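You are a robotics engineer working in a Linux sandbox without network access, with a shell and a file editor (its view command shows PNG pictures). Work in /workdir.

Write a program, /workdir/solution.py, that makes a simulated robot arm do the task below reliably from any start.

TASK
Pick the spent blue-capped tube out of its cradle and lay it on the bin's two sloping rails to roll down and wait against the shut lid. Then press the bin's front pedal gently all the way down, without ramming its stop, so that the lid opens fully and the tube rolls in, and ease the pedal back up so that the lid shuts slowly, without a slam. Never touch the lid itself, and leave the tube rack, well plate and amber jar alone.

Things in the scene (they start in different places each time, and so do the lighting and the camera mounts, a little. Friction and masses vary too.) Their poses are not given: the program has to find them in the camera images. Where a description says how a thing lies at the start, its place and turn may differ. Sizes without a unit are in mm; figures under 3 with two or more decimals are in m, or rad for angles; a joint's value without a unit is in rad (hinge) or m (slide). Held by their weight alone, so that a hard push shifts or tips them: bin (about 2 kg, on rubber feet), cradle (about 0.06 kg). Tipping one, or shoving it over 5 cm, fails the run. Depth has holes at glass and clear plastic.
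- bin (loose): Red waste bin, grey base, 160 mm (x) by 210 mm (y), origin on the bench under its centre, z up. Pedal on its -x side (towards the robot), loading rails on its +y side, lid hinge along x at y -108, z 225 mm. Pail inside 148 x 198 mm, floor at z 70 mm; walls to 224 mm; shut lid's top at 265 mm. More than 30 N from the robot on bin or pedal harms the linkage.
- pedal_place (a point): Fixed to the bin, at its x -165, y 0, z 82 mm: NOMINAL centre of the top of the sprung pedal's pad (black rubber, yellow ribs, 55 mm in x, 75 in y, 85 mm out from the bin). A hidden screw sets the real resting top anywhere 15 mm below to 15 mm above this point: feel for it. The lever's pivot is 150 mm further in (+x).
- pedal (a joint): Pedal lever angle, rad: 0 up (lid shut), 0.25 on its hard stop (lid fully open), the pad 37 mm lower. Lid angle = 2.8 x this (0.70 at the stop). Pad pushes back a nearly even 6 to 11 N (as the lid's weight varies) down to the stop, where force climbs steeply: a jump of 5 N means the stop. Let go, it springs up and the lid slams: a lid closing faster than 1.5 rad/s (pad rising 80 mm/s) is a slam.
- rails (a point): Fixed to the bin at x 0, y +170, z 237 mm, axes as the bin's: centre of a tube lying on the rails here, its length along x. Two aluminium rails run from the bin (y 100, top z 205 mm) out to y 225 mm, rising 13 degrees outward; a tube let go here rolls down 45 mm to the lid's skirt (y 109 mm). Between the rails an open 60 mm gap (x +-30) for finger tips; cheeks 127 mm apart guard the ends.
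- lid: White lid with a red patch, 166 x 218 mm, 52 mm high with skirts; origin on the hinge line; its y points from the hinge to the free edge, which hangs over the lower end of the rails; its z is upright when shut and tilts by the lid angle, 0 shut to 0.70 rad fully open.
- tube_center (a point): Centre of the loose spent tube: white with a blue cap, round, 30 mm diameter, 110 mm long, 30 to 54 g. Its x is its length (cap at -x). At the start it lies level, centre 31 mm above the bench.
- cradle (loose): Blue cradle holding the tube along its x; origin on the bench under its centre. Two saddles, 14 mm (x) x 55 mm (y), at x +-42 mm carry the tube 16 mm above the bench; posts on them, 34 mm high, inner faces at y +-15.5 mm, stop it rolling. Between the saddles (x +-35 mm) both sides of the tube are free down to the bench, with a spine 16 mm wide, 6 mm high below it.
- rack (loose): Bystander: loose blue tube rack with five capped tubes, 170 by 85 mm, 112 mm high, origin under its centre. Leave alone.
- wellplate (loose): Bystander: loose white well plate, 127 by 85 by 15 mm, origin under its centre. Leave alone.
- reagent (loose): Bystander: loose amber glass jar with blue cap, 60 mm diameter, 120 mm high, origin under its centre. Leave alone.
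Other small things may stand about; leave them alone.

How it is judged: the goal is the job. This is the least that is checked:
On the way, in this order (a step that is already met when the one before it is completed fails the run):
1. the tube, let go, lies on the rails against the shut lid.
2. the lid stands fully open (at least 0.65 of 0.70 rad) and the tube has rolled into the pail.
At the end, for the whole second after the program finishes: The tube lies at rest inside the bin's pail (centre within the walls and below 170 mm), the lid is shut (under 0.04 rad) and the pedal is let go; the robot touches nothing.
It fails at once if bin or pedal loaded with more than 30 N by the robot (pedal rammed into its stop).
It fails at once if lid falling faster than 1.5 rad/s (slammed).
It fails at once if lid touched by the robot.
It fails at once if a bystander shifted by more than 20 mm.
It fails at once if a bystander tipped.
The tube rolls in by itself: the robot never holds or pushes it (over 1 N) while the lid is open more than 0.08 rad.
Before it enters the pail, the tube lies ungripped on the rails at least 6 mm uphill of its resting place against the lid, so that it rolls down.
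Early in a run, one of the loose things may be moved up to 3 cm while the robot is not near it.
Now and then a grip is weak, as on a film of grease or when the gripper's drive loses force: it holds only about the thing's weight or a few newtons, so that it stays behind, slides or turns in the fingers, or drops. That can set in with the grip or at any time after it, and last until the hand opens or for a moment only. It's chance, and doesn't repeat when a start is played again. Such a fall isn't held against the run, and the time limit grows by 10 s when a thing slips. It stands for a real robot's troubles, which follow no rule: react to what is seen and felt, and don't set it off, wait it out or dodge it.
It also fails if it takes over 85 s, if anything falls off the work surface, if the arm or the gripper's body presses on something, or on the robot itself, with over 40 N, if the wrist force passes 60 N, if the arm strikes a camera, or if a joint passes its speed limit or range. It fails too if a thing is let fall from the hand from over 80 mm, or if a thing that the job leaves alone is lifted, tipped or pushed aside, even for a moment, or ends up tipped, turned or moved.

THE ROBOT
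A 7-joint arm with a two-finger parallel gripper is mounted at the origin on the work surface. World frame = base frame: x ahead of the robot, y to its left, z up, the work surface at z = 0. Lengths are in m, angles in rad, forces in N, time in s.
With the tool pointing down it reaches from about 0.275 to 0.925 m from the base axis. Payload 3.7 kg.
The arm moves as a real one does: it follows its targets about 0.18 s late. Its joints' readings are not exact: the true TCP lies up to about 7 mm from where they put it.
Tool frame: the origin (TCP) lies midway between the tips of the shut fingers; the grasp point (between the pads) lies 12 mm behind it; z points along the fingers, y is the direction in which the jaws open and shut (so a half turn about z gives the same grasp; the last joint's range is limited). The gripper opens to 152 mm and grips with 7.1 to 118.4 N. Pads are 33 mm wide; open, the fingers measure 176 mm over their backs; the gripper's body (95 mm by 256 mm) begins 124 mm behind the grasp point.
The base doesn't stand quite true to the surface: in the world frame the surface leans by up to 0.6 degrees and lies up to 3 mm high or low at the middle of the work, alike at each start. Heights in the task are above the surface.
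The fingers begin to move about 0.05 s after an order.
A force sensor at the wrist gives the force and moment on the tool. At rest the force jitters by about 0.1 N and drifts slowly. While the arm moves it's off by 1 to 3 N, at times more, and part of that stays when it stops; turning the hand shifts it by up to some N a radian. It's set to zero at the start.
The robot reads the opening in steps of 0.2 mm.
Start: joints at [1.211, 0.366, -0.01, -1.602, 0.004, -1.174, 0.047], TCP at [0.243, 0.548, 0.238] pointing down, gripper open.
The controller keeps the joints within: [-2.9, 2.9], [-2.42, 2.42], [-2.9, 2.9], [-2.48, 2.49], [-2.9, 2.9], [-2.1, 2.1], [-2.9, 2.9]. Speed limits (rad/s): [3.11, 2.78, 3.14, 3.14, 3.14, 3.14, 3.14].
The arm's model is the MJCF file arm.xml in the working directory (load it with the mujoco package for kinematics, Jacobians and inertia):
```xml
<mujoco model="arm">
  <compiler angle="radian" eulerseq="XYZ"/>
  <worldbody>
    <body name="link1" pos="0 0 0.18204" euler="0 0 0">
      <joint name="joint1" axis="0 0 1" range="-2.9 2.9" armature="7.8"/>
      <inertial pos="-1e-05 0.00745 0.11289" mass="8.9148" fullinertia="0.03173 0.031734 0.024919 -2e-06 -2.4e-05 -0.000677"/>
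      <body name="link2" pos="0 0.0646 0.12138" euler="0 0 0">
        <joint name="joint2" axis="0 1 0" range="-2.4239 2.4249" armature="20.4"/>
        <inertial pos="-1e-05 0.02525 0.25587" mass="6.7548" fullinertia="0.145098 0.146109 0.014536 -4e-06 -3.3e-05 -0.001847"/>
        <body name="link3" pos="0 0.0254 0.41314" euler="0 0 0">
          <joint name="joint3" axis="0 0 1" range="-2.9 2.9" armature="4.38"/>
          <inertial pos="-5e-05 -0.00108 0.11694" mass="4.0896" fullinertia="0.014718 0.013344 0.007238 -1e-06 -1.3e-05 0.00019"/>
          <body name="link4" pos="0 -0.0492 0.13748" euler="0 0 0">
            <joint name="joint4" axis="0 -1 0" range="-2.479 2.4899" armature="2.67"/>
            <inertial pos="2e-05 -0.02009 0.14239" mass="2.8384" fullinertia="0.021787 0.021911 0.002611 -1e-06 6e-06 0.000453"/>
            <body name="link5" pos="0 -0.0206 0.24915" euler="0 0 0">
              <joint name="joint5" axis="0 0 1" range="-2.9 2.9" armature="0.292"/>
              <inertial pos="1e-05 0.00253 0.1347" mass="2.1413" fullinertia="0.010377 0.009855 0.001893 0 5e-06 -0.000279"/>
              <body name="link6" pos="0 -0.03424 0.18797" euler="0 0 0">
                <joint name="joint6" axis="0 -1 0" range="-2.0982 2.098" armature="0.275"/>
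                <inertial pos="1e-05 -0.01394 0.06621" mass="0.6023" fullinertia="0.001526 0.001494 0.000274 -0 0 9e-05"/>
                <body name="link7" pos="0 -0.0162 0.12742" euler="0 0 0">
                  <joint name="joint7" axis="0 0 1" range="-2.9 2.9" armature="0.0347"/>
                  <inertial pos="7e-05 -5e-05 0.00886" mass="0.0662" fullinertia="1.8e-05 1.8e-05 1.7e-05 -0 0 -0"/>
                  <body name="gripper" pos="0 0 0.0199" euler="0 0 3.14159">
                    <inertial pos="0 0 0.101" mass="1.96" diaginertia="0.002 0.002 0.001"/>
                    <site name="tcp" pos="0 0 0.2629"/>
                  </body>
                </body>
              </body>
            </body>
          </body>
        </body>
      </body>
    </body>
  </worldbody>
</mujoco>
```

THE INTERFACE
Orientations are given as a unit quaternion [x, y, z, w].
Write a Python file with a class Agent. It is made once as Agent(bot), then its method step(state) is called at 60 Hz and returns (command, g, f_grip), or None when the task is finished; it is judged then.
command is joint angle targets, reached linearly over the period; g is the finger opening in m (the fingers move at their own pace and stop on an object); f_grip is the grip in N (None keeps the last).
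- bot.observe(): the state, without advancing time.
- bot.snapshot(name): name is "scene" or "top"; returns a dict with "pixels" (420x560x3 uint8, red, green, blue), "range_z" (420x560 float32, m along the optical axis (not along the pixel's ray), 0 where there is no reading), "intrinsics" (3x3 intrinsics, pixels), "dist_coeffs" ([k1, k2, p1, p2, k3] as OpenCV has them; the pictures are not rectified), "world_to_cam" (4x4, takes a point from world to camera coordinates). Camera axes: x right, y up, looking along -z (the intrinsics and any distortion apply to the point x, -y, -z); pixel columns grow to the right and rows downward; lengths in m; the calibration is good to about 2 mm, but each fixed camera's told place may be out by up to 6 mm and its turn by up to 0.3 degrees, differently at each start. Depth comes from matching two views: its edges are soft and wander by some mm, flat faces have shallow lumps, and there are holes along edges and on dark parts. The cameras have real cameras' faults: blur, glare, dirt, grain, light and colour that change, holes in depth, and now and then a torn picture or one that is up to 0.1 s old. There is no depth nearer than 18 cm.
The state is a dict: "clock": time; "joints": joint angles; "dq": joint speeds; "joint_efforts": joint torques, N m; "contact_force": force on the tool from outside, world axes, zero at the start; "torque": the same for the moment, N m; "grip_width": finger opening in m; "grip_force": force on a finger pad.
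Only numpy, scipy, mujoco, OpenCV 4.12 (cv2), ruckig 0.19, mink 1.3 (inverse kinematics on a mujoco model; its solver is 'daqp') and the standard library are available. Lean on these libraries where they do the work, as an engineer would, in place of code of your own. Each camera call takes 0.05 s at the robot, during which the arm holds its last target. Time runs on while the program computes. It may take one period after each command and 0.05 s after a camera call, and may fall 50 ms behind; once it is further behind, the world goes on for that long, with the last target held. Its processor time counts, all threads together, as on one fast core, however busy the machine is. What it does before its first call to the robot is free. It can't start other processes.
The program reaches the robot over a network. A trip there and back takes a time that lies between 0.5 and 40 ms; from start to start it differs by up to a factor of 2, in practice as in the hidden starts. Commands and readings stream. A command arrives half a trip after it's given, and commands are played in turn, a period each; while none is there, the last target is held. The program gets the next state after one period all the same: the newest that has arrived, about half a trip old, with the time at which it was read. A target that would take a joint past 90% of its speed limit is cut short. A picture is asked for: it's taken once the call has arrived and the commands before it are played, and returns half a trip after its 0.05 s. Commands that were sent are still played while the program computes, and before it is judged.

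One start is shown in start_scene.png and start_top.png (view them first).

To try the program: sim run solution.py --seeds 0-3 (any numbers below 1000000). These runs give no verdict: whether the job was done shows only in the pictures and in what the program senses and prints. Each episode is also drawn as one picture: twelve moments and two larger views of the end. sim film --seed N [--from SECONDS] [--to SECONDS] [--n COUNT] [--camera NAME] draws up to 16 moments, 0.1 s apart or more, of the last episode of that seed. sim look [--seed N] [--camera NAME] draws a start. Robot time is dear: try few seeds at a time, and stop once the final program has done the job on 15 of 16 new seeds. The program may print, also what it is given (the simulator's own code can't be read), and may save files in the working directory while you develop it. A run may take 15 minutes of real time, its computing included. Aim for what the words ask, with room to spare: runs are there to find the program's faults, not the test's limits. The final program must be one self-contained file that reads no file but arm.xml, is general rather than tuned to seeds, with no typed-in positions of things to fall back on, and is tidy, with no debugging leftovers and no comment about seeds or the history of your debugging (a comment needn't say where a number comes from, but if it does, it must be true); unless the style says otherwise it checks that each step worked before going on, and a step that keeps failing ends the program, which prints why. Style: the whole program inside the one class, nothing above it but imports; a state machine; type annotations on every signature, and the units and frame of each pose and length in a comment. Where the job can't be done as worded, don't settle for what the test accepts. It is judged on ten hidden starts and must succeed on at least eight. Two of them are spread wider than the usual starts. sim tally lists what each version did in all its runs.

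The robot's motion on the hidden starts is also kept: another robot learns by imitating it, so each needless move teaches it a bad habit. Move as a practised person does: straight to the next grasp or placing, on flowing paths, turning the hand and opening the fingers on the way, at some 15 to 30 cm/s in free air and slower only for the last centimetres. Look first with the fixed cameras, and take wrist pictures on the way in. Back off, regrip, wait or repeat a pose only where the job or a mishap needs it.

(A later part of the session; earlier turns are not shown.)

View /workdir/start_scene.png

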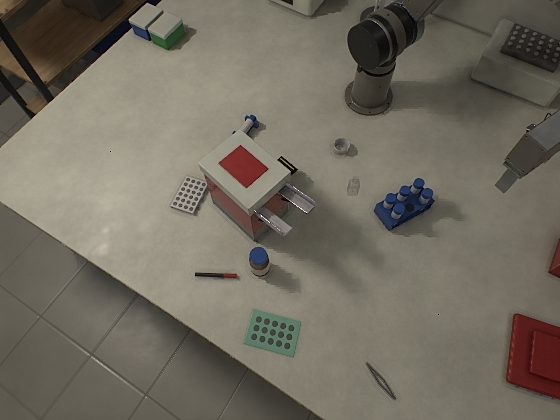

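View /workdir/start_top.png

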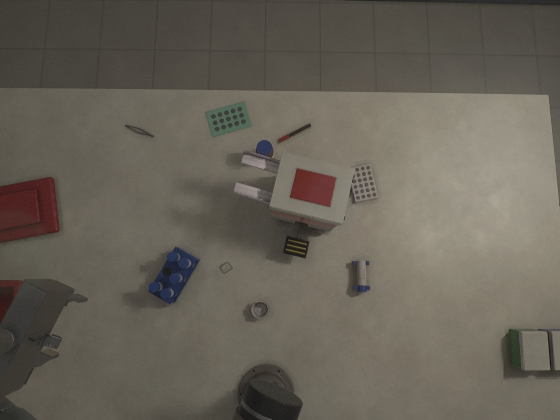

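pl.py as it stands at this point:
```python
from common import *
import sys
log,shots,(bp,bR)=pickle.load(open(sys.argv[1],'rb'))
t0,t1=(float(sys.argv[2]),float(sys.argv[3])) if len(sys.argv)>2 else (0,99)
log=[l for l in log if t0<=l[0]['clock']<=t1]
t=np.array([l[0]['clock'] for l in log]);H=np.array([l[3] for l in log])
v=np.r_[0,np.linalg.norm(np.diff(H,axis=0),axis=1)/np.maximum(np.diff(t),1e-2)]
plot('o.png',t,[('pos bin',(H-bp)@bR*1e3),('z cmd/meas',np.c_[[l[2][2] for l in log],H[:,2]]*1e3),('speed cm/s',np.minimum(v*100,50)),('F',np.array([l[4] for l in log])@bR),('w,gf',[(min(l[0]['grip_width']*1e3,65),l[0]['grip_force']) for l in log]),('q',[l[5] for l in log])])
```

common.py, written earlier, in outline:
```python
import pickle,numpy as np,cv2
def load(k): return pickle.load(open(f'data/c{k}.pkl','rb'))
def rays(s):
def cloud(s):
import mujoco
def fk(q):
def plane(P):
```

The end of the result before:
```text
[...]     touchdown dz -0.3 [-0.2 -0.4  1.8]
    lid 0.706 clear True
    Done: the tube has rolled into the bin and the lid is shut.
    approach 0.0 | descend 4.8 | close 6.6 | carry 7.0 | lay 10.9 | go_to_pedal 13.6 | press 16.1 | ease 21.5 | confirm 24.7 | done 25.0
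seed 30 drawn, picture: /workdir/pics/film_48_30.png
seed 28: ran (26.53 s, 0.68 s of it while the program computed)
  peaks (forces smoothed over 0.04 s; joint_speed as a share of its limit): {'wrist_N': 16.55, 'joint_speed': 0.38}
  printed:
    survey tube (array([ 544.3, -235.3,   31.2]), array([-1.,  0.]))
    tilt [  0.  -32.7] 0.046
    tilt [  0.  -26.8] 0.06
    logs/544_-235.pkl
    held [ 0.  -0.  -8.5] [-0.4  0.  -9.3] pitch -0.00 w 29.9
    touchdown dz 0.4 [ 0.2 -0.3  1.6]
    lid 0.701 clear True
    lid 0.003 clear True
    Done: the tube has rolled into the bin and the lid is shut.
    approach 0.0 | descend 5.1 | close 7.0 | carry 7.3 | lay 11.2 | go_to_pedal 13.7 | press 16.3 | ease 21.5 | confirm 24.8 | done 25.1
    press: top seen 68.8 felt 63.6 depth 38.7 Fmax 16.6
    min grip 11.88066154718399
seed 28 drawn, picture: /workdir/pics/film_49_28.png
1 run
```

```bash
cd /workdir; python pl.py logs/453_-392.pkl; awk 'length>110' solution.py | wc -l; wc -l solution.py; sed -n 1,470p solution.py
```

View /workdir/o.png

```text
1
1177 solution.py
import itertools
from collections import deque
from dataclasses import dataclass
from typing import Any, Callable, Generator, Optional

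import cv2
import mink
import mujoco
import numpy as np
import ruckig
from scipy.interpolate import BSpline
from scipy.optimize import least_squares
from scipy.spatial.transform import Rotation, Slerp
from scipy.special import expit


class Agent:
    """Lays the spent tube on the bin's rails, then works the pedal so that it rolls in.

    States: survey > approach > descend > close > carry > lay > go_to_pedal > press > ease > confirm.
    Each is a generator that yields once per period and returns the name of the next state.
    A lost tube leads through recover back to survey.

    Units are m, rad, s and N throughout. Frames:
      bench  the base frame, levelled so that the surface is z = 0; both cameras are mapped to it
      bin    on the bench under the bin's centre, pedal towards -x, rails towards +y, z up
      tool   at the TCP, z along the fingers, y along the jaws' travel
    """

    DT = 1 / 60
    CAMERAS = ("top", "scene")
    UP = np.array([0.0, 0.0, 1.0])
    TOOL_DOWN = np.diag([1.0, -1.0, -1.0])       # tool axes in the bench frame at zero yaw

    # Tube (m).
    TUBE_RADIUS = 0.015
    TUBE_HALF = 0.055
    CAP_OFFSET = 0.047                           # from the tube's centre to the middle of its cap

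    # Bin (m, bin frame). Boxes are (lower corner, upper corner).
    PATCH_CENTRE = np.array([0.0, -0.002, 0.268])
    PATCH_HALF = np.array([0.045, 0.060])
    HINGE = np.array([0.0, -0.108, 0.225])
    RAILS = np.array([0.0, 0.170, 0.237])        # tube's centre where it is let go
    WAITING = np.array([0.0, 0.124, 0.227])      # tube's centre against the shut lid
    PAD = np.array([-0.165, 0.0, 0.082])         # nominal centre of the pad's top
    PIVOT = np.array([-0.015, 0.0, 0.045])       # of the pedal's lever
    PEDAL_TRAVEL = 0.037
    LID_OPEN, LID_SHUT = 0.66, 0.04              # rad
    BIN_BOX = np.array([[-0.084, -0.112, 0.0], [0.084, 0.110, 0.267]])
    PEDAL_BOX = np.array([[-0.193, -0.038, 0.0], [-0.084, 0.038, 0.097]])
    RAILS_BOX = np.array([[-0.068, 0.110, 0.195], [0.068, 0.226, 0.250]])

    # Hand (m, tool frame).
    HOUSING_BOX = np.array([[-0.030, -0.128, -0.268], [0.030, 0.128, -0.155]])   # as seen
    BODY_BOX = np.array([[-0.065, -0.128, -0.270], [0.048, 0.128, -0.136]])      # to keep clear
    WRIST_BOX = np.array([[-0.060, -0.060, -0.470], [0.060, 0.060, -0.270]])
    FINGER_HALF_WIDTH = 0.0165
    FINGER_THICKNESS = 0.012
    GRIP_DEPTH = 0.016                           # from the finger tips to the held tube's axis
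    GRIP_FORCE = 12.0                            # N
    # Openings (m). Fingers ordered fully shut would wedge a slipping tube out hard.
    GRIPPING, SLIPPED, RELEASING, READY = 0.022, 0.028, 0.042, 0.060

    # Motion.
    FREE_SPEED = 0.28                            # m/s
    SLOW_SPEED = 0.04                            # m/s, for the centimetres next to things
    TURN_RADIUS = 0.2                            # m of path that a turn of 1 rad counts as
    MIN_REACH = 0.33                             # m from the base axis to a path's waypoints
    MIN_FOLD = 0.38                              # m from shoulder to wrist, short of the elbow's limit
    SHOULDER = np.array([0.0, 0.0, 0.303])       # m, bench frame
    WRIST = np.array([0.0, 0.0, -0.410])         # m, tool frame
    CLEARANCE = 0.03                             # m, in free travel
    BIN_DRIFT = 0.03                             # m the bin may be moved before the hand is near
    HOVER = 0.045                                # m above the rails' place, for the last look
    TRIES = 4                                    # failures of one step that end the program

    class Abort(Exception):
        """The job cannot go on."""

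    @dataclass
    class Pose:
        pos: np.ndarray                          # m, bench frame
        rot: np.ndarray                          # 3x3, the pose's axes as columns, bench frame

        def to_bench(self, points: np.ndarray) -> np.ndarray:
            return points @ self.rot.T + self.pos

        def to_local(self, points: np.ndarray) -> np.ndarray:
            return (points - self.pos) @ self.rot

        def shifted(self, step: np.ndarray) -> "Agent.Pose":
            return Agent.Pose(self.pos + step, self.rot)

    @dataclass
    class Camera:
        pose: "Agent.Pose"                       # x right, y down, z along the optical axis
        matrix: np.ndarray                       # intrinsics, pixels
        lens: np.ndarray                         # OpenCV's distortion coefficients
        rays: np.ndarray                         # HxWx3 unit vectors, bench frame
        stretch: np.ndarray                      # HxW, range along the ray per unit of depth

        def pixel(self, points: np.ndarray) -> tuple[np.ndarray, np.ndarray]:
            """Row and column of bench points (m), clipped to the picture."""
            local = self.pose.to_local(points)
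            x, y = local[..., 0] / local[..., 2], local[..., 1] / local[..., 2]
            r2 = x * x + y * y
            gain = 1 + r2 * (self.lens[0] + r2 * (self.lens[1] + r2 * self.lens[4]))
            row = self.matrix[1, 1] * gain * y + self.matrix[1, 2] + 0.5
            col = self.matrix[0, 0] * gain * x + self.matrix[0, 2] + 0.5
            height, width = self.stretch.shape
            return row.clip(0, height - 1).astype(int), col.clip(0, width - 1).astype(int)

        def window(self, centre: np.ndarray, radius: float) -> tuple[slice, slice]:
            """The part of the picture that shows a ball (m, bench frame)."""
            row, col = self.pixel(centre)
            half = int(radius * self.matrix[0, 0] / self.pose.to_local(centre)[2]) + 1
            return slice(max(row - half, 0), row + half), slice(max(col - half, 0), col + half)

    @dataclass
    class View:
        camera: "Agent.Camera"
        rgb: np.ndarray                          # HxWx3
        ranges: np.ndarray                       # HxW, m along the ray, NaN in holes
        points: np.ndarray                       # HxWx3, m, bench frame

        def beyond(self, points: np.ndarray) -> np.ndarray:
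            """How far (m) the seen surface lies behind each bench point; negative if in front."""
            distance = np.linalg.norm(points - self.camera.pose.pos, axis=-1)
            return self.ranges[self.camera.pixel(points)] - distance

    @dataclass
    class Path:
        along: np.ndarray                        # N, m of travel, turning counted in
        points: np.ndarray                       # Nx3, TCP, m, bench frame
        turn: Slerp                              # tool rotation by travel, bench frame

        def at(self, travel: float) -> "Agent.Pose":
            travel = min(max(travel, 0.0), self.along[-1])
            pos = np.array([np.interp(travel, self.along, column) for column in self.points.T])
            return Agent.Pose(pos, self.turn(travel).as_matrix())

    Activity = Generator[None, None, Any]

    # ------------------------------------------------------------------ state machine

    def __init__(self, bot: Any) -> None:
        self.bot = bot
        self.model = mujoco.MjModel.from_xml_path("arm.xml")
        self.data = mujoco.MjData(self.model)
        self.arm = mink.Configuration(self.model)
        self.tcp_task = mink.FrameTask("tcp", "site", position_cost=1.0, orientation_cost=0.3)
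        self.elbow_task = mink.PostureTask(self.model, cost=[0, 0, 0.05, 0, 0, 0, 0], gain=0.2)
        self.elbow_task.set_target(np.zeros(7))
        self.joint_limits = [mink.ConfigurationLimit(self.model, min_distance_from_limits=0.04)]
        self.timer = ruckig.Ruckig(1, self.DT)
        self.bin_shell = self._bin_shell()       # m, bin frame

        self.now: dict = {}
        self.forces: deque = deque(maxlen=4)     # N, latest wrist readings
        self.tare = np.zeros(3)                  # N, wrist reading at the last rest in free air
        self.bias = np.zeros(3)                  # m, bench frame: hand as seen less joints' reading
        self.target: Optional[Agent.Pose] = None     # commanded TCP
        self.opening = 0.0                       # m, commanded
        self.creep = np.zeros(2)                 # m/s and m/s^2 downwards, while feeling

        self.cameras: dict[str, Agent.Camera] = {}
        self.bin: Optional[Agent.Pose] = None
        self.bin_doubt = self.BIN_DRIFT          # m, extra room that paths leave around the bin
        self.tube: Optional[Agent.Pose] = None   # x along its length
        self.clutter = np.empty((0, 3))          # m, bench frame: surfaces of the other things
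        self.pad_top = self.PAD[2]               # m above the bench, at rest
        self.grip: Optional[Agent.Pose] = None   # TCP at the planned grasp
        self.held: Optional[Agent.Pose] = None   # the held tube, in the tool frame
        self.touch: Optional[Agent.Pose] = None  # TCP on first touching the pad
        self.delivered = False

        self.failures: dict[str, int] = {}
        self.states: dict[str, Callable[[], Agent.Activity]] = {
            "survey": self._survey, "approach": self._approach, "descend": self._descend,
            "close": self._close, "carry": self._carry, "lay": self._lay, "recover": self._recover,
            "go_to_pedal": self._go_to_pedal, "press": self._press, "ease": self._ease,
            "confirm": self._confirm}
        self.state = "survey"
        self.activity = self.states[self.state]()

    def step(self, state: dict) -> Optional[tuple[np.ndarray, float, float]]:
        self.now = state
        self.forces.append(np.asarray(state["contact_force"]))
        if self.target is None:
            self.arm.update(np.asarray(state["joints"]))
            self.target = self._hand()
            self.opening = state["grip_width"]
        while self.state != "done":
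            try:
                next(self.activity)
                return self.arm.q, self.opening, self.GRIP_FORCE
            except StopIteration as finished:
                self.state = finished.value
                if self.state != "done":
                    self.activity = self.states[self.state]()
            except self.Abort as why:
                print(f"Stopped in {self.state}: {why}")
                self.state = "done"
        return None

    def _fail(self, why: str, tries: int = TRIES) -> None:
        """Counts a failure of a step, and ends the program if it keeps failing."""
        self.failures[why] = self.failures.get(why, 0) + 1
        if self.failures[why] >= tries:
            raise self.Abort(f"{why} ({self.failures[why]} times)")
        print(f"{self.now['clock']:.1f} s, {self.state}: {why}")

    # ------------------------------------------------------------------ states

    def _survey(self) -> Activity:
        """Finds the bin, the tube and what stands around them, and chooses a grasp."""
        views = self._look()
        if not self._update_bin(views):
            self._fail("the bin is not in sight")
            yield from self._wait(0.2)
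            return "survey"
        if self._tube_waits(views):
            return "go_to_pedal"
        tube = self._find_tube(views)
        if tube is None:
            self._fail("the tube is not in sight", tries=5)
            yield from self._clear_the_view()
            return "survey"
        moved = self.tube and np.linalg.norm(tube.pos - self.tube.pos) > 0.005
        self.tube = tube
        if moved:
            self._fail("the tube has moved; waiting for it to lie still", tries=30)
            yield from self._wait(0.35)
            return "survey"
        self._map_clutter(views)
        return "approach"

    def _approach(self) -> Activity:
        """Comes close to the tube, then looks again at both tube and hand."""
        self.grip, self.opening = self._plan_grasp()
        if not (yield from self._travel(self._viewpoint(), leave=0.03)):
            return "survey"
        views = yield from self._pause()
        self._update_bin(views)
        self.bin_doubt = 0.0
        self._update_bias(views)
        tube = self._track_tube(views)
        if tube is None:
            self._fail("the tube has left its place")
            return "survey"
        if tube is not self.tube:
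            self.tube = tube
            self._map_clutter(views)
        self.grip, self.opening = self._plan_grasp()
        return "descend"

    def _descend(self) -> Activity:
        """Lowers the open fingers around the tube."""
        path = self._route(self.grip, arrive=0.05)
        slow = 0.025 if self.failures else self.SLOW_SPEED
        if (yield from self._follow(path, 0.18, slow_end=0.03, slow=slow, stop_on=self._touched)):
            self._fail("the fingers met something on the way to the tube")
            return "recover"
        yield from self._settle(0.02)
        return "close"

    def _close(self) -> Activity:
        """Closes the fingers, and checks that they hold the tube firmly."""
        opening, self.opening = self.opening, self.GRIPPING
        widths: deque = deque(maxlen=5)
        for tick in range(60):
            yield
            widths.append(self.now["grip_width"])
            if tick > 12 and np.ptp(widths) < 0.0005:
                break
        missed = not self.SLIPPED < self.now["grip_width"] < 2 * self.TUBE_RADIUS + 0.008
        if missed or self.now["grip_force"] < 0.3 * self.GRIP_FORCE:
            self._fail("the fingers did not close on the tube" if missed else "the grip is weak")
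            self.opening = opening
            yield from self._wait(0.3)
            return "recover" if missed else "close"
        axis = self.grip.rot.T @ self.tube.rot[:, 0]
        centre = self.grip.to_local(self.tube.pos) * [1, 0, 1]
        self.held = self.Pose(centre, self._pitched(np.arctan(axis[2] / axis[0])))
        return "carry"

    def _carry(self) -> Activity:
        """Lifts the tube and brings it over the rails."""
        hover = self._lay_pose().shifted(self.HOVER * self.UP)
        path = self._route(hover, leave=0.06)
        if (yield from self._follow(path, slow_start=0.012, stop_on=self._carry_upset)):
            if self._lost():
                return "recover"
            self._fail("the hand met something while carrying")
            return "carry"
        return "lay"

    def _lay(self) -> Activity:
        """Sees how the tube sits in the hand, sets it down on the rails and lets go."""
        views = yield from self._pause()
        self._update_bin(views)
        self._update_bias(views)
        if self._lost():
            return "recover"
        self._update_held(views)
        place = self._lay_pose()
        floor = (self.bin.to_bench(self.RAILS) - place.rot @ self.held.pos)[2] - 0.008
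        short = place.shifted(0.004 * self.UP)
        path = self._spline(short, [self.target.pos, place.pos + 0.03 * self.UP, short.pos], (0.0, 0.6))
        blocked = yield from self._follow(path, 0.08, slow_end=0.02, stop_on=self._lay_upset)
        if not blocked:
            yield from self._feel_down(floor, speed=0.008, force=1.5)
        if self._lost():
            return "recover"
        if blocked:
            self._fail("the tube does not come down between the cheeks")
            yield from self._line(place.shifted(self.HOVER * self.UP), 0.1)
            return "lay"
        self.opening, self.held = self.RELEASING, None
        yield from self._wait(0.25)
        return "go_to_pedal"

    def _recover(self) -> Activity:
        """Without the tube: lifts the hand from where it may be, so that it can be seen."""
        if self._box_gap(self.bin.to_local(self.target.pos), self.RAILS_BOX) < 0.03:
            return "go_to_pedal"                 # it has most likely dropped onto the rails
        if np.linalg.norm(self.target.pos - self.grip.pos) < 0.08:
            yield from self._travel(self._viewpoint(), leave=0.04)
        yield from self._settle()
        return "survey"

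    def _go_to_pedal(self) -> Activity:
        """Moves over the pedal, shutting the fingers, and checks that the tube waits at the lid."""
        # The pad tips outwards, so it is the fingers' inner edge that presses on its middle.
        above = np.array([self.PAD[0] - self.FINGER_HALF_WIDTH, 0.0, self.pad_top + 0.02])
        hover = self.Pose(self.bin.to_bench(above), self.bin.rot @ self.TOOL_DOWN)
        if not (yield from self._travel(hover, leave=0.06, arrive=0.04, opening=0.0)):
            return "go_to_pedal"
        for _ in range(4):
            views = yield from self._pause()
            self._update_bin(views)
            if self._tube_waits(views):
                self._update_bias(views)
                return "press"
            yield from self._wait(0.3)
        self._fail("the tube does not lie against the lid")
        return "survey"

    def _press(self) -> Activity:
        """Feels for the pad, follows its arc down to the stop, and sees the tube roll in."""
        above = np.array([self.PAD[0] - self.FINGER_HALF_WIDTH, 0.0, self.pad_top + 0.004])
        start = self.Pose(self.bin.to_bench(above), self.target.rot)
        yield from self._line(start, 0.04, end_speed=0.015)
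        self.creep[:] = 0.015, 0.0
        while self._force()[2] < 3.0:
            if self.target.pos[2] < self.PAD[2] - 0.03:
                self._fail("the pad is not under the fingers", tries=2)
                return "go_to_pedal"
            self._command(self.target.shifted(-self._creep_step(0.015) * self.UP))
            yield
        self.touch = self.Pose(np.r_[self.target.pos[:2], self._hand().pos[2]], self.target.rot)
        yield from self._push_to_stop()
        for _ in range(8):
            yield from self._wait(0.35)
            views = self._look()
            if self._lid_angle(views) < self.LID_OPEN:
                yield from self._push_to_stop()
            elif self._rails_clear(views):
                self.delivered = True
                break
        return "ease"

    def _ease(self) -> Activity:
        """Lets the pedal up slowly along its arc, and lifts the fingers off it."""
        depth = self.touch.pos[2] - self.target.pos[2]
        while depth > -0.03 and (self._hand().pos[2] < self.touch.pos[2] + 0.004
                                 or self._force()[2] > 2.5):
            depth += self._creep_step(-0.02)
            self._command(self._on_pedal(depth))
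            yield
        yield from self._line(self.target.shifted(0.02 * self.UP), 0.1, start_speed=-self.creep[0])
        self.creep[:] = 0.0
        return "confirm"

    def _confirm(self) -> Activity:
        """Checks that the lid is shut and that the tube is gone from the rails."""
        views = yield from self._pause()
        if self._tube_waits(views):
            self.delivered = False
            self._fail("the tube did not roll in", tries=3)
            return "press"
        if not self.delivered:
            raise self.Abort("the tube was not seen to roll in under a fully open lid")
        if not self._lid_angle(views) < self.LID_SHUT:
            self._fail("the lid is not shut")
            yield from self._wait(0.3)
            return "confirm"
        print("Done: the tube has rolled into the bin and the lid is shut.")
        return "done"

    # ------------------------------------------------------------------ senses

    def _hand(self) -> Pose:
        """The TCP as it is now, in the bench frame."""
        self.data.qpos[:] = self.now["joints"]
        mujoco.mj_kinematics(self.model, self.data)
        site = self.data.site("tcp")
        return self.Pose(site.xpos + self.bias, site.xmat.reshape(3, 3).copy())

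    def _force(self) -> np.ndarray:
        """Smoothed force on the tool (N, bench axes) since the last tare."""
        return np.mean(self.forces, axis=0) - self.tare

    def _touched(self) -> bool:
        """Contact during a slow move, when the wrist reading is quiet."""
        return bool(np.linalg.norm(self._force()) > 5.0)

    def _bumped(self) -> bool:
        """Contact during a fast move."""
        return bool(np.linalg.norm(self._force()) > 10.0)

    def _lost(self) -> bool:
        """Whether the tube has left the fingers; they give way as soon as it passes their tips."""
        if self.held and self.now["grip_width"] < self.SLIPPED:
            self.opening, self.held = self.RELEASING, None
            self._fail("the tube slipped from the fingers", tries=5)
        return self.held is None

    def _carry_upset(self) -> bool:
        return self._lost() or self._bumped()

    def _lay_upset(self) -> bool:
        return self._lost() or self._touched()

    # ------------------------------------------------------------------ motion

    def _solve(self, arm: mink.Configuration, pose: Pose, rounds: int) -> float:
        """Moves an arm model's TCP towards a pose; returns the error that is left."""
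        self.tcp_task.set_target(mink.SE3.from_rotation_and_translation(
            mink.SO3.from_matrix(pose.rot), pose.pos - self.bias))
        for _ in range(rounds):
            rate = mink.solve_ik(arm, [self.tcp_task, self.elbow_task], self.DT, "daqp",
                                 damping=1e-4 if rounds < 4 else 2e-3, limits=self.joint_limits)
            arm.integrate_inplace(rate, self.DT)
        return float(np.linalg.norm(self.tcp_task.compute_error(arm)))

    def _command(self, pose: Pose) -> None:
        before = self.arm.q
        self._solve(self.arm, pose, 2)
        change = self.arm.q - before
        self.arm.update(before + change / max(1.0, np.abs(change).max() / (2.2 * self.DT)))
        self.target = pose

    def _reach(self, pose: Pose) -> Optional[mink.Configuration]:
        """The arm's configuration with its TCP at a pose, or None if that is out of reach."""
        seed = self.arm.q
        azimuth = np.arctan2(pose.pos[1], pose.pos[0])
        yaw = np.arctan2(pose.rot[1, 0], pose.rot[0, 0])
        seed[[0, 4, 6]] = azimuth, 0.0, np.clip(self._wrap(azimuth - yaw), -2.8, 2.8)
        arm = mink.Configuration(self.model, seed)
        return arm if self._solve(arm, pose, 8) < 0.005 else None

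    def _wait(self, seconds: float) -> Activity:
        for _ in range(round(seconds / self.DT)):
            yield

    def _settle(self, joint_speed: float = 0.012) -> Activity:
        """Waits until the arm has caught up with its target (joint_speed in rad/s)."""
        for _ in range(40):
```

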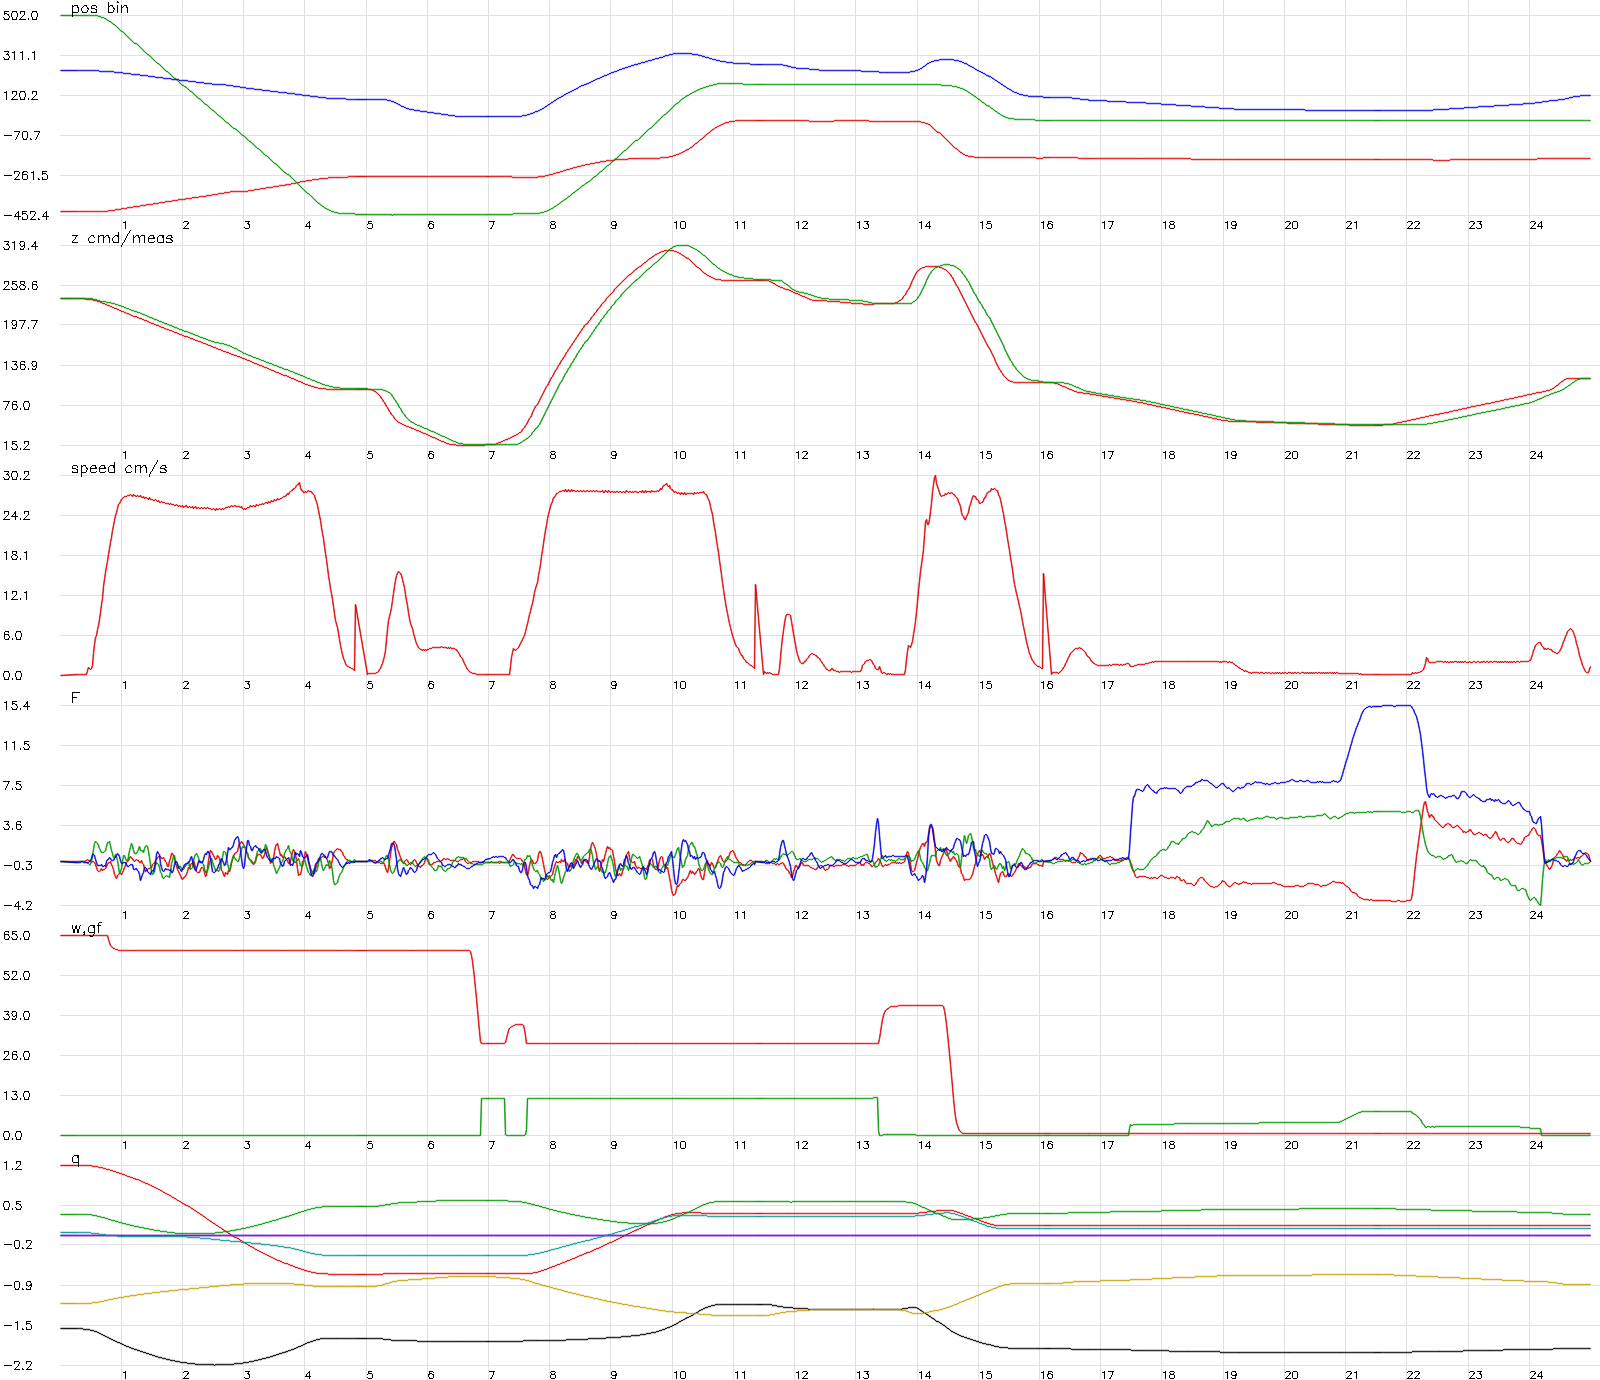

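```bash
cd /workdir; cat > e1.py <<'E'
from common import *
import glob
for n in sorted(glob.glob('logs/*')):
    log=[l for l in pickle.load(open(n,'rb'))[0] if l[1]=='ease']
    if not log: continue
    t=np.array([l[0]['clock'] for l in log]);z=np.array([l[3][2] for l in log]);c=np.array([l[0]['grip_force'] for l in log])>.5
    v=(z[2:]-z[:-2])/(t[2:]-t[:-2])*1e3;v=v*c[1:-1];i=v.argmax();print(n,'%.0f at %.1f of %.1f'%(v[i],t[i]-t[0],t[c][-1]-t[0]),'lag %.1f'%max((l[2][2]-l[3][2])*1e3 for l,k in zip(log,c) if k))
log=[l for l in pickle.load(open('logs/453_-392.pkl','rb'))[0] if l[1]=='ease' or l[1]=='press']
t=np.array([l[0]['clock'] for l in log])
plot('o.png',t,[('dq',np.array([l[0]['dq'] for l in log])*1e3),('err',np.array([l[0]['joints']-l[5] for l in log])*1e3),('errxyz',np.array([l[3]-l[2] for l in log])*1e3),('F',[l[4] for l in log])])
E
python e1.py; sed -n '470,800p' solution.py
```

View /workdir/o.png

```text
logs/369_-423.pkl 47 at 2.7 of 2.8 lag 12.5
logs/380_-271.pkl 21 at 2.7 of 2.8 lag 11.3
logs/434_-466.pkl 44 at 2.7 of 2.8 lag 12.3
logs/444_-313.pkl 21 at 2.6 of 2.8 lag 11.7
logs/453_-392.pkl 48 at 2.7 of 2.7 lag 12.7
logs/455_-323.pkl 21 at 1.0 of 2.8 lag 11.0
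logs/463_-360.pkl 21 at 2.7 of 2.8 lag 12.1
logs/471_-461.pkl 21 at 1.2 of 2.8 lag 11.2
logs/477_-469.pkl 20 at 2.6 of 2.7 lag 10.6
logs/484_-298.pkl 21 at 2.6 of 2.7 lag 10.2
logs/488_-307.pkl 21 at 1.4 of 2.8 lag 11.4
logs/502_-314.pkl 21 at 1.3 of 2.8 lag 11.2
logs/544_-235.pkl 20 at 1.2 of 2.7 lag 10.4
logs/544_-379.pkl 21 at 2.7 of 2.8 lag 11.4
logs/563_-292.pkl 41 at 2.4 of 2.6 lag 11.2
logs/584_-363.pkl 44 at 2.5 of 2.6 lag 11.8
        for _ in range(40):
            if (np.abs(self.now["dq"]).max() < joint_speed
                    and np.linalg.norm(self._hand().pos - self.target.pos) < 0.003):
                break
            yield

    def _pause(self) -> Activity:
        """Comes to rest in free air, tares the wrist force, and returns both cameras' views."""
        yield from self._settle()
        self.tare = np.mean(self.forces, axis=0)
        return self._look()

    def _follow(self, path: Path, speed: float = FREE_SPEED, slow_start: float = 0.0,
                slow_end: float = 0.0, slow: float = SLOW_SPEED, start_speed: float = 0.0,
                end_speed: float = 0.0, stop_on: Optional[Callable[[], bool]] = None) -> Activity:
        """Runs along a path, slowly for its first and last stretch (m); True if it was stopped."""
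        length = path.along[-1]
        legs = [(slow_start, slow, slow)] if slow_start else []
        if slow_end and length > slow_end + slow_start + 0.005:
            legs += [(length - slow_end, speed, slow), (length, slow, end_speed)]
        else:
            legs += [(length, slow if slow_end else speed, end_speed)]
        given, result = ruckig.InputParameter(1), ruckig.OutputParameter(1)
        given.current_position, given.current_velocity = [0.0], [start_speed]
        given.max_acceleration, given.max_jerk = [0.7], [5.0]
        for end, top_speed, final_speed in legs:
            given.target_position, given.target_velocity = [end], [final_speed]
            given.max_velocity = [top_speed]
            status = ruckig.Result.Working
            while status == ruckig.Result.Working:
                if stop_on and stop_on():
                    yield from self._brake(path, given)
                    return True
                status = self.timer.update(given, result)
                result.pass_to_input(given)
                self._command(path.at(result.new_position[0]))
                yield
        return False

    def _brake(self, path: Path, given: ruckig.InputParameter) -> Activity:
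        """Stops on a path; if something resists, backs off from where the lagging arm really is."""
        hand = self._hand()
        lead = self.target.pos - hand.pos
        if self._touched() and self._force() @ lead < 0.0:
            back = hand.shifted(-0.005 * lead / (np.linalg.norm(lead) + 1e-6))
            for _ in range(round(0.35 / self.DT)):
                self._command(back)
                yield
            return
        given.control_interface = ruckig.ControlInterface.Velocity
        given.target_velocity, given.max_acceleration, given.max_jerk = [0.0], [1.5], [15.0]
        result, status = ruckig.OutputParameter(1), ruckig.Result.Working
        while status == ruckig.Result.Working:
            status = self.timer.update(given, result)
            result.pass_to_input(given)
            self._command(path.at(result.new_position[0]))
            yield

    def _line(self, goal: Pose, speed: float, start_speed: float = 0.0,
              end_speed: float = 0.0) -> Activity:
        path = self._spline(goal, [self.target.pos, goal.pos], (0.0, 1.0))
        yield from self._follow(path, speed, start_speed=start_speed, end_speed=end_speed)

    def _travel(self, goal: Pose, leave: float = 0.0, arrive: float = 0.0,
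                opening: Optional[float] = None) -> Activity:
        """A free move, with the fingers set to an opening (m) once under way; False on a bump."""
        start = self.target.pos

        def watch() -> bool:
            if opening is not None and np.linalg.norm(self._hand().pos - start) > 0.08:
                self.opening = opening
            return self._bumped()

        if (yield from self._follow(self._route(goal, leave, arrive), stop_on=watch)):
            self._fail("the hand met something on its way")
            return False
        self.opening = self.opening if opening is None else opening
        return True

    def _creep_step(self, speed: float) -> float:
        """The next period's descent (m) while the creep blends into a speed (m/s)."""
        given, result = ruckig.InputParameter(1), ruckig.OutputParameter(1)
        given.control_interface = ruckig.ControlInterface.Velocity
        given.current_position = [0.0]
        given.current_velocity, given.current_acceleration = [self.creep[0]], [self.creep[1]]
        given.target_velocity, given.max_acceleration, given.max_jerk = [speed], [0.1], [1.5]
        self.timer.update(given, result)
        self.creep[:] = result.new_velocity[0], result.new_acceleration[0]
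        return self.creep[0] * self.DT

    def _feel_down(self, floor: float, speed: float, force: float) -> Activity:
        """Creeps down until a force (N) pushes back or the TCP is at a height (m)."""
        while self.target.pos[2] > floor and self._force()[2] < force and not self._lost():
            self._command(self.target.shifted(-self._creep_step(speed) * self.UP))
            yield
        self.creep[:] = 0.0
        self._command(self.Pose(np.r_[self.target.pos[:2], self._hand().pos[2]], self.target.rot))

    def _push_to_stop(self) -> Activity:
        """Takes the pad down its arc, creeping at the end, until its push climbs at the stop."""
        depth = self.touch.pos[2] - self.target.pos[2]
        pushes: deque = deque(maxlen=120)        # N, the pad's recent push
        while self.target.pos[2] > self.PAD[2] - self.PEDAL_TRAVEL - 0.027:
            pushes.append(self._force()[2])
            jump = pushes[-1] - np.median(pushes) if depth > 0.5 * self.PEDAL_TRAVEL else 0.0
            if pushes[-1] > 18.0 or jump > 4.0:  # the arm's lag adds some 3 N to either
                break
            depth += self._creep_step(0.02 if depth < self.PEDAL_TRAVEL - 0.0055 else 0.003)
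            self._command(self._on_pedal(depth))
            yield
        self.creep[:] = 0.0

    def _on_pedal(self, depth: float) -> Pose:
        """The TCP that keeps the fingers on one spot of the pad when that is a depth (m) down."""
        out, above = self.PIVOT[0] - self.PAD[0], self.touch.pos[2] - self.PIVOT[2]
        swing = np.sqrt(out ** 2 + above ** 2 - (above - max(depth, 0.0)) ** 2) - out
        return self.touch.shifted(-depth * self.UP - swing * self.bin.rot[:, 0])

    def _clear_the_view(self) -> Activity:
        """Swings the hand up and aside, to a new side each time, if it may hide the tube."""
        if self.grip is None:
            yield from self._wait(0.2)
            return
        ahead = np.arctan2(self.bin.pos[1], self.bin.pos[0])
        side = 1.0 if np.arctan2(self.target.pos[1], self.target.pos[0]) < ahead + 0.5 else -1.0
        rot = self._yawed(ahead + 0.8 * side)
        yield from self._travel(self.Pose(rot @ [0.40, 0.0, 0.30], rot @ self.TOOL_DOWN), leave=0.04)
        yield from self._settle()

    # ------------------------------------------------------------------ planning

    @staticmethod
    def _wrap(angle: float) -> float:
        return (angle + np.pi) % (2 * np.pi) - np.pi

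    @staticmethod
    def _yawed(angle: float) -> np.ndarray:
        cos, sin = np.cos(angle), np.sin(angle)
        return np.array([[cos, -sin, 0.0], [sin, cos, 0.0], [0.0, 0.0, 1.0]])

    @staticmethod
    def _pitched(angle: float) -> np.ndarray:
        """A turn about y that takes x towards +z."""
        cos, sin = np.cos(angle), np.sin(angle)
        return np.array([[cos, 0.0, -sin], [0.0, 1.0, 0.0], [sin, 0.0, cos]])

    @staticmethod
    def _box_gap(points: np.ndarray, box: np.ndarray) -> np.ndarray:
        """Signed distance (m) of points from a box, both in one frame."""
        over = np.maximum(box[0] - points, points - box[1])
        outside = np.maximum(over, 0.0)
        return np.sqrt(np.einsum("...i,...i", outside, outside)) + np.minimum(over.max(-1), 0.0)

    def _bin_shell(self) -> np.ndarray:
        """Points (m, bin frame) on the bin's sides and lid and along the rails' cheeks."""
        counts = np.ceil(np.ptp(self.BIN_BOX, axis=0) / 0.02).astype(int) + 1
        grid = np.stack(np.meshgrid(*map(np.linspace, *self.BIN_BOX, counts)), -1).reshape(-1, 3)
        rails = [(side * x, y, 0.205 + lip + (y - 0.1) * np.tan(np.radians(13)))
                 for side in (-1, 1) for x, lip in ((0.031, 0.0), (0.048, 0.0), (0.066, 0.018))
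                 for y in np.linspace(0.115, 0.225, 10)]
        return np.vstack([grid[self._box_gap(grid, self.BIN_BOX) > -1e-6], rails])

    def _obstacles(self, doubt: float) -> np.ndarray:
        """Points (m, bench frame) to keep clear of, with the bin widened by a doubt (m)."""
        pad = [(self.PAD[0] + x, y, self.pad_top) for x in (-0.027, -0.009, 0.009, 0.027)
               for y in (-0.037, -0.012, 0.012, 0.037)]
        lever = [(x, 0.0, self.PIVOT[2] + 0.008) for x in (-0.13, -0.115, -0.1)]
        shell = np.vstack([self.bin_shell, pad, lever])
        shell[:, :2] += doubt * np.sign(shell[:, :2])
        return np.vstack([self.bin.to_bench(shell), self.clutter])

    def _gaps(self, points: np.ndarray, opening: float) -> tuple[np.ndarray, np.ndarray]:
        """Distances (m) of tool-frame points from the hand's body, and from fingers and load."""
        body = np.minimum(self._box_gap(points, self.BODY_BOX), self._box_gap(points, self.WRIST_BOX))
        half, wide = opening / 2, self.FINGER_HALF_WIDTH
        tip = np.array([[-wide, half, -0.045], [wide, half + self.FINGER_THICKNESS, 0.0]])
        shank = np.array([[-wide, half, -0.14], [wide, half + 0.021, -0.045]])
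        folded = np.concatenate([points[..., :1], np.abs(points[..., 1:2]), points[..., 2:]], -1)
        fingers = np.minimum(self._box_gap(folded, tip), self._box_gap(folded, shank))
        if self.held:
            size = np.array([self.TUBE_HALF, self.TUBE_RADIUS, self.TUBE_RADIUS])
            fingers = np.minimum(fingers, self._box_gap(self.held.to_local(points), [-size, size]))
        return body, fingers

    def _room(self, pose: Pose, opening: float, obstacles: np.ndarray) -> tuple[float, float]:
        """Clearance (m) of the hand's body, and of the fingers, at a pose."""
        local = pose.to_local(obstacles)
        near = (np.abs(local[:, 0]) < 0.11) & (np.abs(local[:, 1]) < 0.17) & (local[:, 2] < 0.07)
        body, fingers = self._gaps(local[near], opening)
        return body.min(initial=0.045), fingers.min(initial=0.045)

    def _fold(self, pose: Pose) -> float:
        """Distance (m) from shoulder to wrist with the TCP at a pose."""
        return float(np.linalg.norm(pose.to_bench(self.WRIST) - self.SHOULDER))

    def _spline(self, goal: Pose, controls: list[np.ndarray], turning: tuple[float, float]) -> Path:
        """A smooth path from the present target; the hand turns between two shares of its length."""
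        degree = min(3, len(controls) - 1)
        knots = np.r_[[0.0] * degree, np.linspace(0, 1, len(controls) - degree + 1), [1.0] * degree]
        points = BSpline(knots, np.array(controls), degree)(np.linspace(0, 1, 200))
        steps = np.linalg.norm(np.diff(points, axis=0), axis=1) + 1e-9
        share = np.interp(np.r_[0.0, np.cumsum(steps)] / steps.sum(), turning, (0.0, 1.0))
        share = share * share * (3 - 2 * share)
        start = Rotation.from_matrix(self.target.rot)
        turn = (start.inv() * Rotation.from_matrix(goal.rot)).as_rotvec()
        turned = self.TURN_RADIUS * np.linalg.norm(turn) * np.diff(share)
        along = np.r_[0.0, np.cumsum(np.hypot(steps, turned))]
        return self.Path(along, points, Slerp(along, start * Rotation.from_rotvec(np.outer(share, turn))))

    def _route(self, goal: Pose, leave: float = 0.0, arrive: float = 0.0) -> Path:
        """The shortest clear path to a goal, bowed round the bin's front or raised if it must be.

        It leaves a tight place upwards, and arrives along the fingers, over the given lengths (m).
        """
        start, obstacles = self.target, self._obstacles(self.bin_doubt)
        opening = self.now["grip_width"] if self.held else self.opening
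        distance = np.linalg.norm(goal.pos - start.pos)
        room_at_ends = [min(self._room(pose, opening, obstacles)) for pose in (start, goal)]
        leave = min(leave, 0.5 * distance) if self.held or room_at_ends[0] < 0.04 else 0.0
        arrive = min(arrive, 0.7 * distance)
        head = [start.pos + k * leave * self.UP for k in ((0, 0.5, 1) if leave else (0,))]
        tail = [goal.pos - k * arrive * goal.rot[:, 2] for k in ((1, 0.5, 0) if arrive else (0,))]
        timings = [(0.0, (0.0, 0.75 if arrive else 0.95))]       # added cost (m), when to turn
        if max(start.rot[2, 2], goal.rot[2, 2]) > -0.99:         # a tilted hand sweeps more room
            timings += [(0.03, (0.5, 0.8 if arrive else 1.0)), (0.04, (0.0, 0.4))]
        options = {}
        for front, rise, shares in itertools.product(
                (-1.0, 0.14, 0.18, 0.22, 0.27), (0.0, 0.04, 0.09, 0.16, 0.26),
                ((0.25, 0.5, 0.75), (0.3, 0.65, 0.98), (0.02, 0.35, 0.7), (0.02, 0.5, 0.98))):
            middle = self.bin.to_local(head[-1] + np.outer(shares, tail[0] - head[-1]))
            middle[:, 0] = np.minimum(middle[:, 0], -front)
            middle = self.bin.to_bench(middle) + rise * np.outer([0.8, 1.0, 0.8], self.UP)
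            radius = np.linalg.norm(middle[:, :2], axis=1, keepdims=True)
            middle[:, :2] *= np.maximum(1.0, self.MIN_REACH / radius)
            direct = front < 0 and rise == 0 and distance < 0.2
            controls = head + ([] if direct else list(middle)) + tail
            length = np.linalg.norm(np.diff(controls, axis=0), axis=1).sum()
            # A tube that fell on the lid would be hard to get back, so it is carried in front.
            cost = length + (1.0 if self.held else 0.3) * rise + (0.3 if self.held and front < 0 else 0.0)
            for extra, turning in timings:
                options.setdefault(round(cost + extra, 3), (controls, turning))

        best, best_margin, tight = None, -self.CLEARANCE, 0.5
        fold_limit = min(self.MIN_FOLD, self._fold(start) - 0.005, self._fold(goal) - 0.005)
        for _, (controls, turning) in sorted(options.items()):
            path = self._spline(goal, controls, turning)
            margin = 0.0
            shares = np.linspace(0, 1, int(path.along[-1] / 0.025) + 4)[1:-1]
            for share in shares[np.argsort(np.abs(shares - tight))]:     # the tight spot first
                travel = share * path.along[-1]
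                pose = path.at(travel)
                wanted = min(self.CLEARANCE,
                             0.8 * room_at_ends[0] + 0.15 * travel - 0.004,
                             0.8 * room_at_ends[1] + 0.15 * (path.along[-1] - travel) - 0.004)
                room = min(self._room(pose, opening, obstacles))
                margin = min(margin, room - wanted if room > min(wanted, 0.003) else -np.inf,
                             0.2 * (self._fold(pose) - fold_limit))
                if margin <= best_margin:
                    tight = share
                    break
            if margin == 0.0:
                return path
            if margin > best_margin:
                best, best_margin = path, margin
        if best is None:
            raise self.Abort("there is no clear path for the hand")
        return best

    def _plan_grasp(self) -> tuple[Pose, float]:
        """The most upright and central grasp that has room: TCP and opening (m)."""
        flip = np.copysign(1.0, self.tube.rot[0, 0])     # tool x ahead keeps the last joint in range
        square = self.tube.rot @ np.diag([flip, -flip, -1.0])
        obstacles = self._obstacles(0.0)
        obstacles = obstacles[np.linalg.norm(obstacles[:, :2] - self.tube.pos[:2], axis=1) < 0.35]
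        choices = itertools.product(np.radians([0, 7, -7, 14, -14, 21, -21, 28, -28, 35, -35]),
                                    np.radians([0, 12, -12, 24, -24, 36, -36]), (0.0, 0.024, -0.024))
        best, best_score = None, 0.3
        for _, roll, pitch, slide in sorted((abs(r) + 1.4 * abs(p) + 40 * abs(s), r, p, s)
                                            for r, p, s in choices):
            spot = self.tube.pos + slide * square[:, 0]
            rot = square @ Rotation.from_euler("XY", [roll, pitch]).as_matrix()
            for opening in (self.READY, self.RELEASING + 0.004):
                corner = (self.FINGER_HALF_WIDTH * abs(rot[2, 0])
                          + (opening / 2 + self.FINGER_THICKNESS) * abs(rot[2, 1]))
                floor = 0.004 + (self.BIN_BOX[1, 2] if self.tube.pos[2] > self.BIN_BOX[1, 2] else 0)
                depth = min(self.GRIP_DEPTH, (spot[2] - floor - corner) / -rot[2, 2])
                if depth < 0.008 - 0.012 * abs(np.sin(pitch)):
                    continue
                pose = self.Pose(spot + depth * rot[:, 2], rot)
                score = 1.0
                for step in (0 * self.UP, 0.05 * self.UP, -0.03 * rot[:, 2], -0.07 * rot[:, 2]):
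                    body, fingers = self._room(pose.shifted(step), opening, obstacles)
                    score = min(score, body / 0.022, fingers / 0.005)
                    if score <= best_score:
                        break
                if score > best_score and self._reach(pose):
                    best, best_score = (pose, opening), score + 0.05
                    if score == 1.0:
                        return best
        if best is None:
            raise self.Abort("the tube lies where the hand cannot grasp it")
        return best

    def _viewpoint(self) -> Pose:
        """A TCP close above the grasp from which the arm leaves the tube in the cameras' sight."""
        marks = self.tube.to_bench(np.outer(np.linspace(-1, 1, 5) * self.TUBE_HALF, [1, 0, 0]))
        eyes = np.array([camera.pose.pos for camera in self.cameras.values()])[:, None, None]
        lines = marks[:, None] + (eyes - marks[:, None]) * np.linspace(0.02, 0.6, 50)[:, None]
        past_bin = self._box_gap(self.bin.to_local(lines), self.BIN_BOX).min(-1) > 0.005 + self.bin_doubt / 2
        above = self.grip.shifted(-0.085 * self.grip.rot[:, 2])
        obstacles = self._obstacles(self.bin_doubt)
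        offsets = itertools.product((0.0, -0.03, -0.06, -0.09, -0.12, 0.05), (0.0, 0.04, -0.04, -0.08),
                                    (0.0, 0.08))
        best, best_count = above.shifted(0.2 * self.UP), 0
        for _, offset in sorted((np.linalg.norm(step) + 0.5 * step[2], step) for step in offsets):
            pose = above.shifted(np.array(offset))
            seen = past_bin & (np.minimum(*self._gaps(pose.to_local(lines), self.READY)).min(-1) > 0.002)
            if seen.sum(1).max() <= best_count or min(self._room(pose, self.READY, obstacles)) < 0.025:
                continue
            arm = self._reach(pose)
            if arm is None:
                continue
            forearm = np.linspace(arm.data.body("link4").xpos, arm.data.body("link6").xpos, 12)
            seen &= np.linalg.norm(lines[..., None, :] - forearm, axis=-1).min((-1, -2)) > 0.075
            if seen.sum(1).max() > best_count:
                best, best_count = pose, seen.sum(1).max()
            if best_count >= len(marks) - 1:
                break
        return best

    def _lay_pose(self) -> Pose:
```

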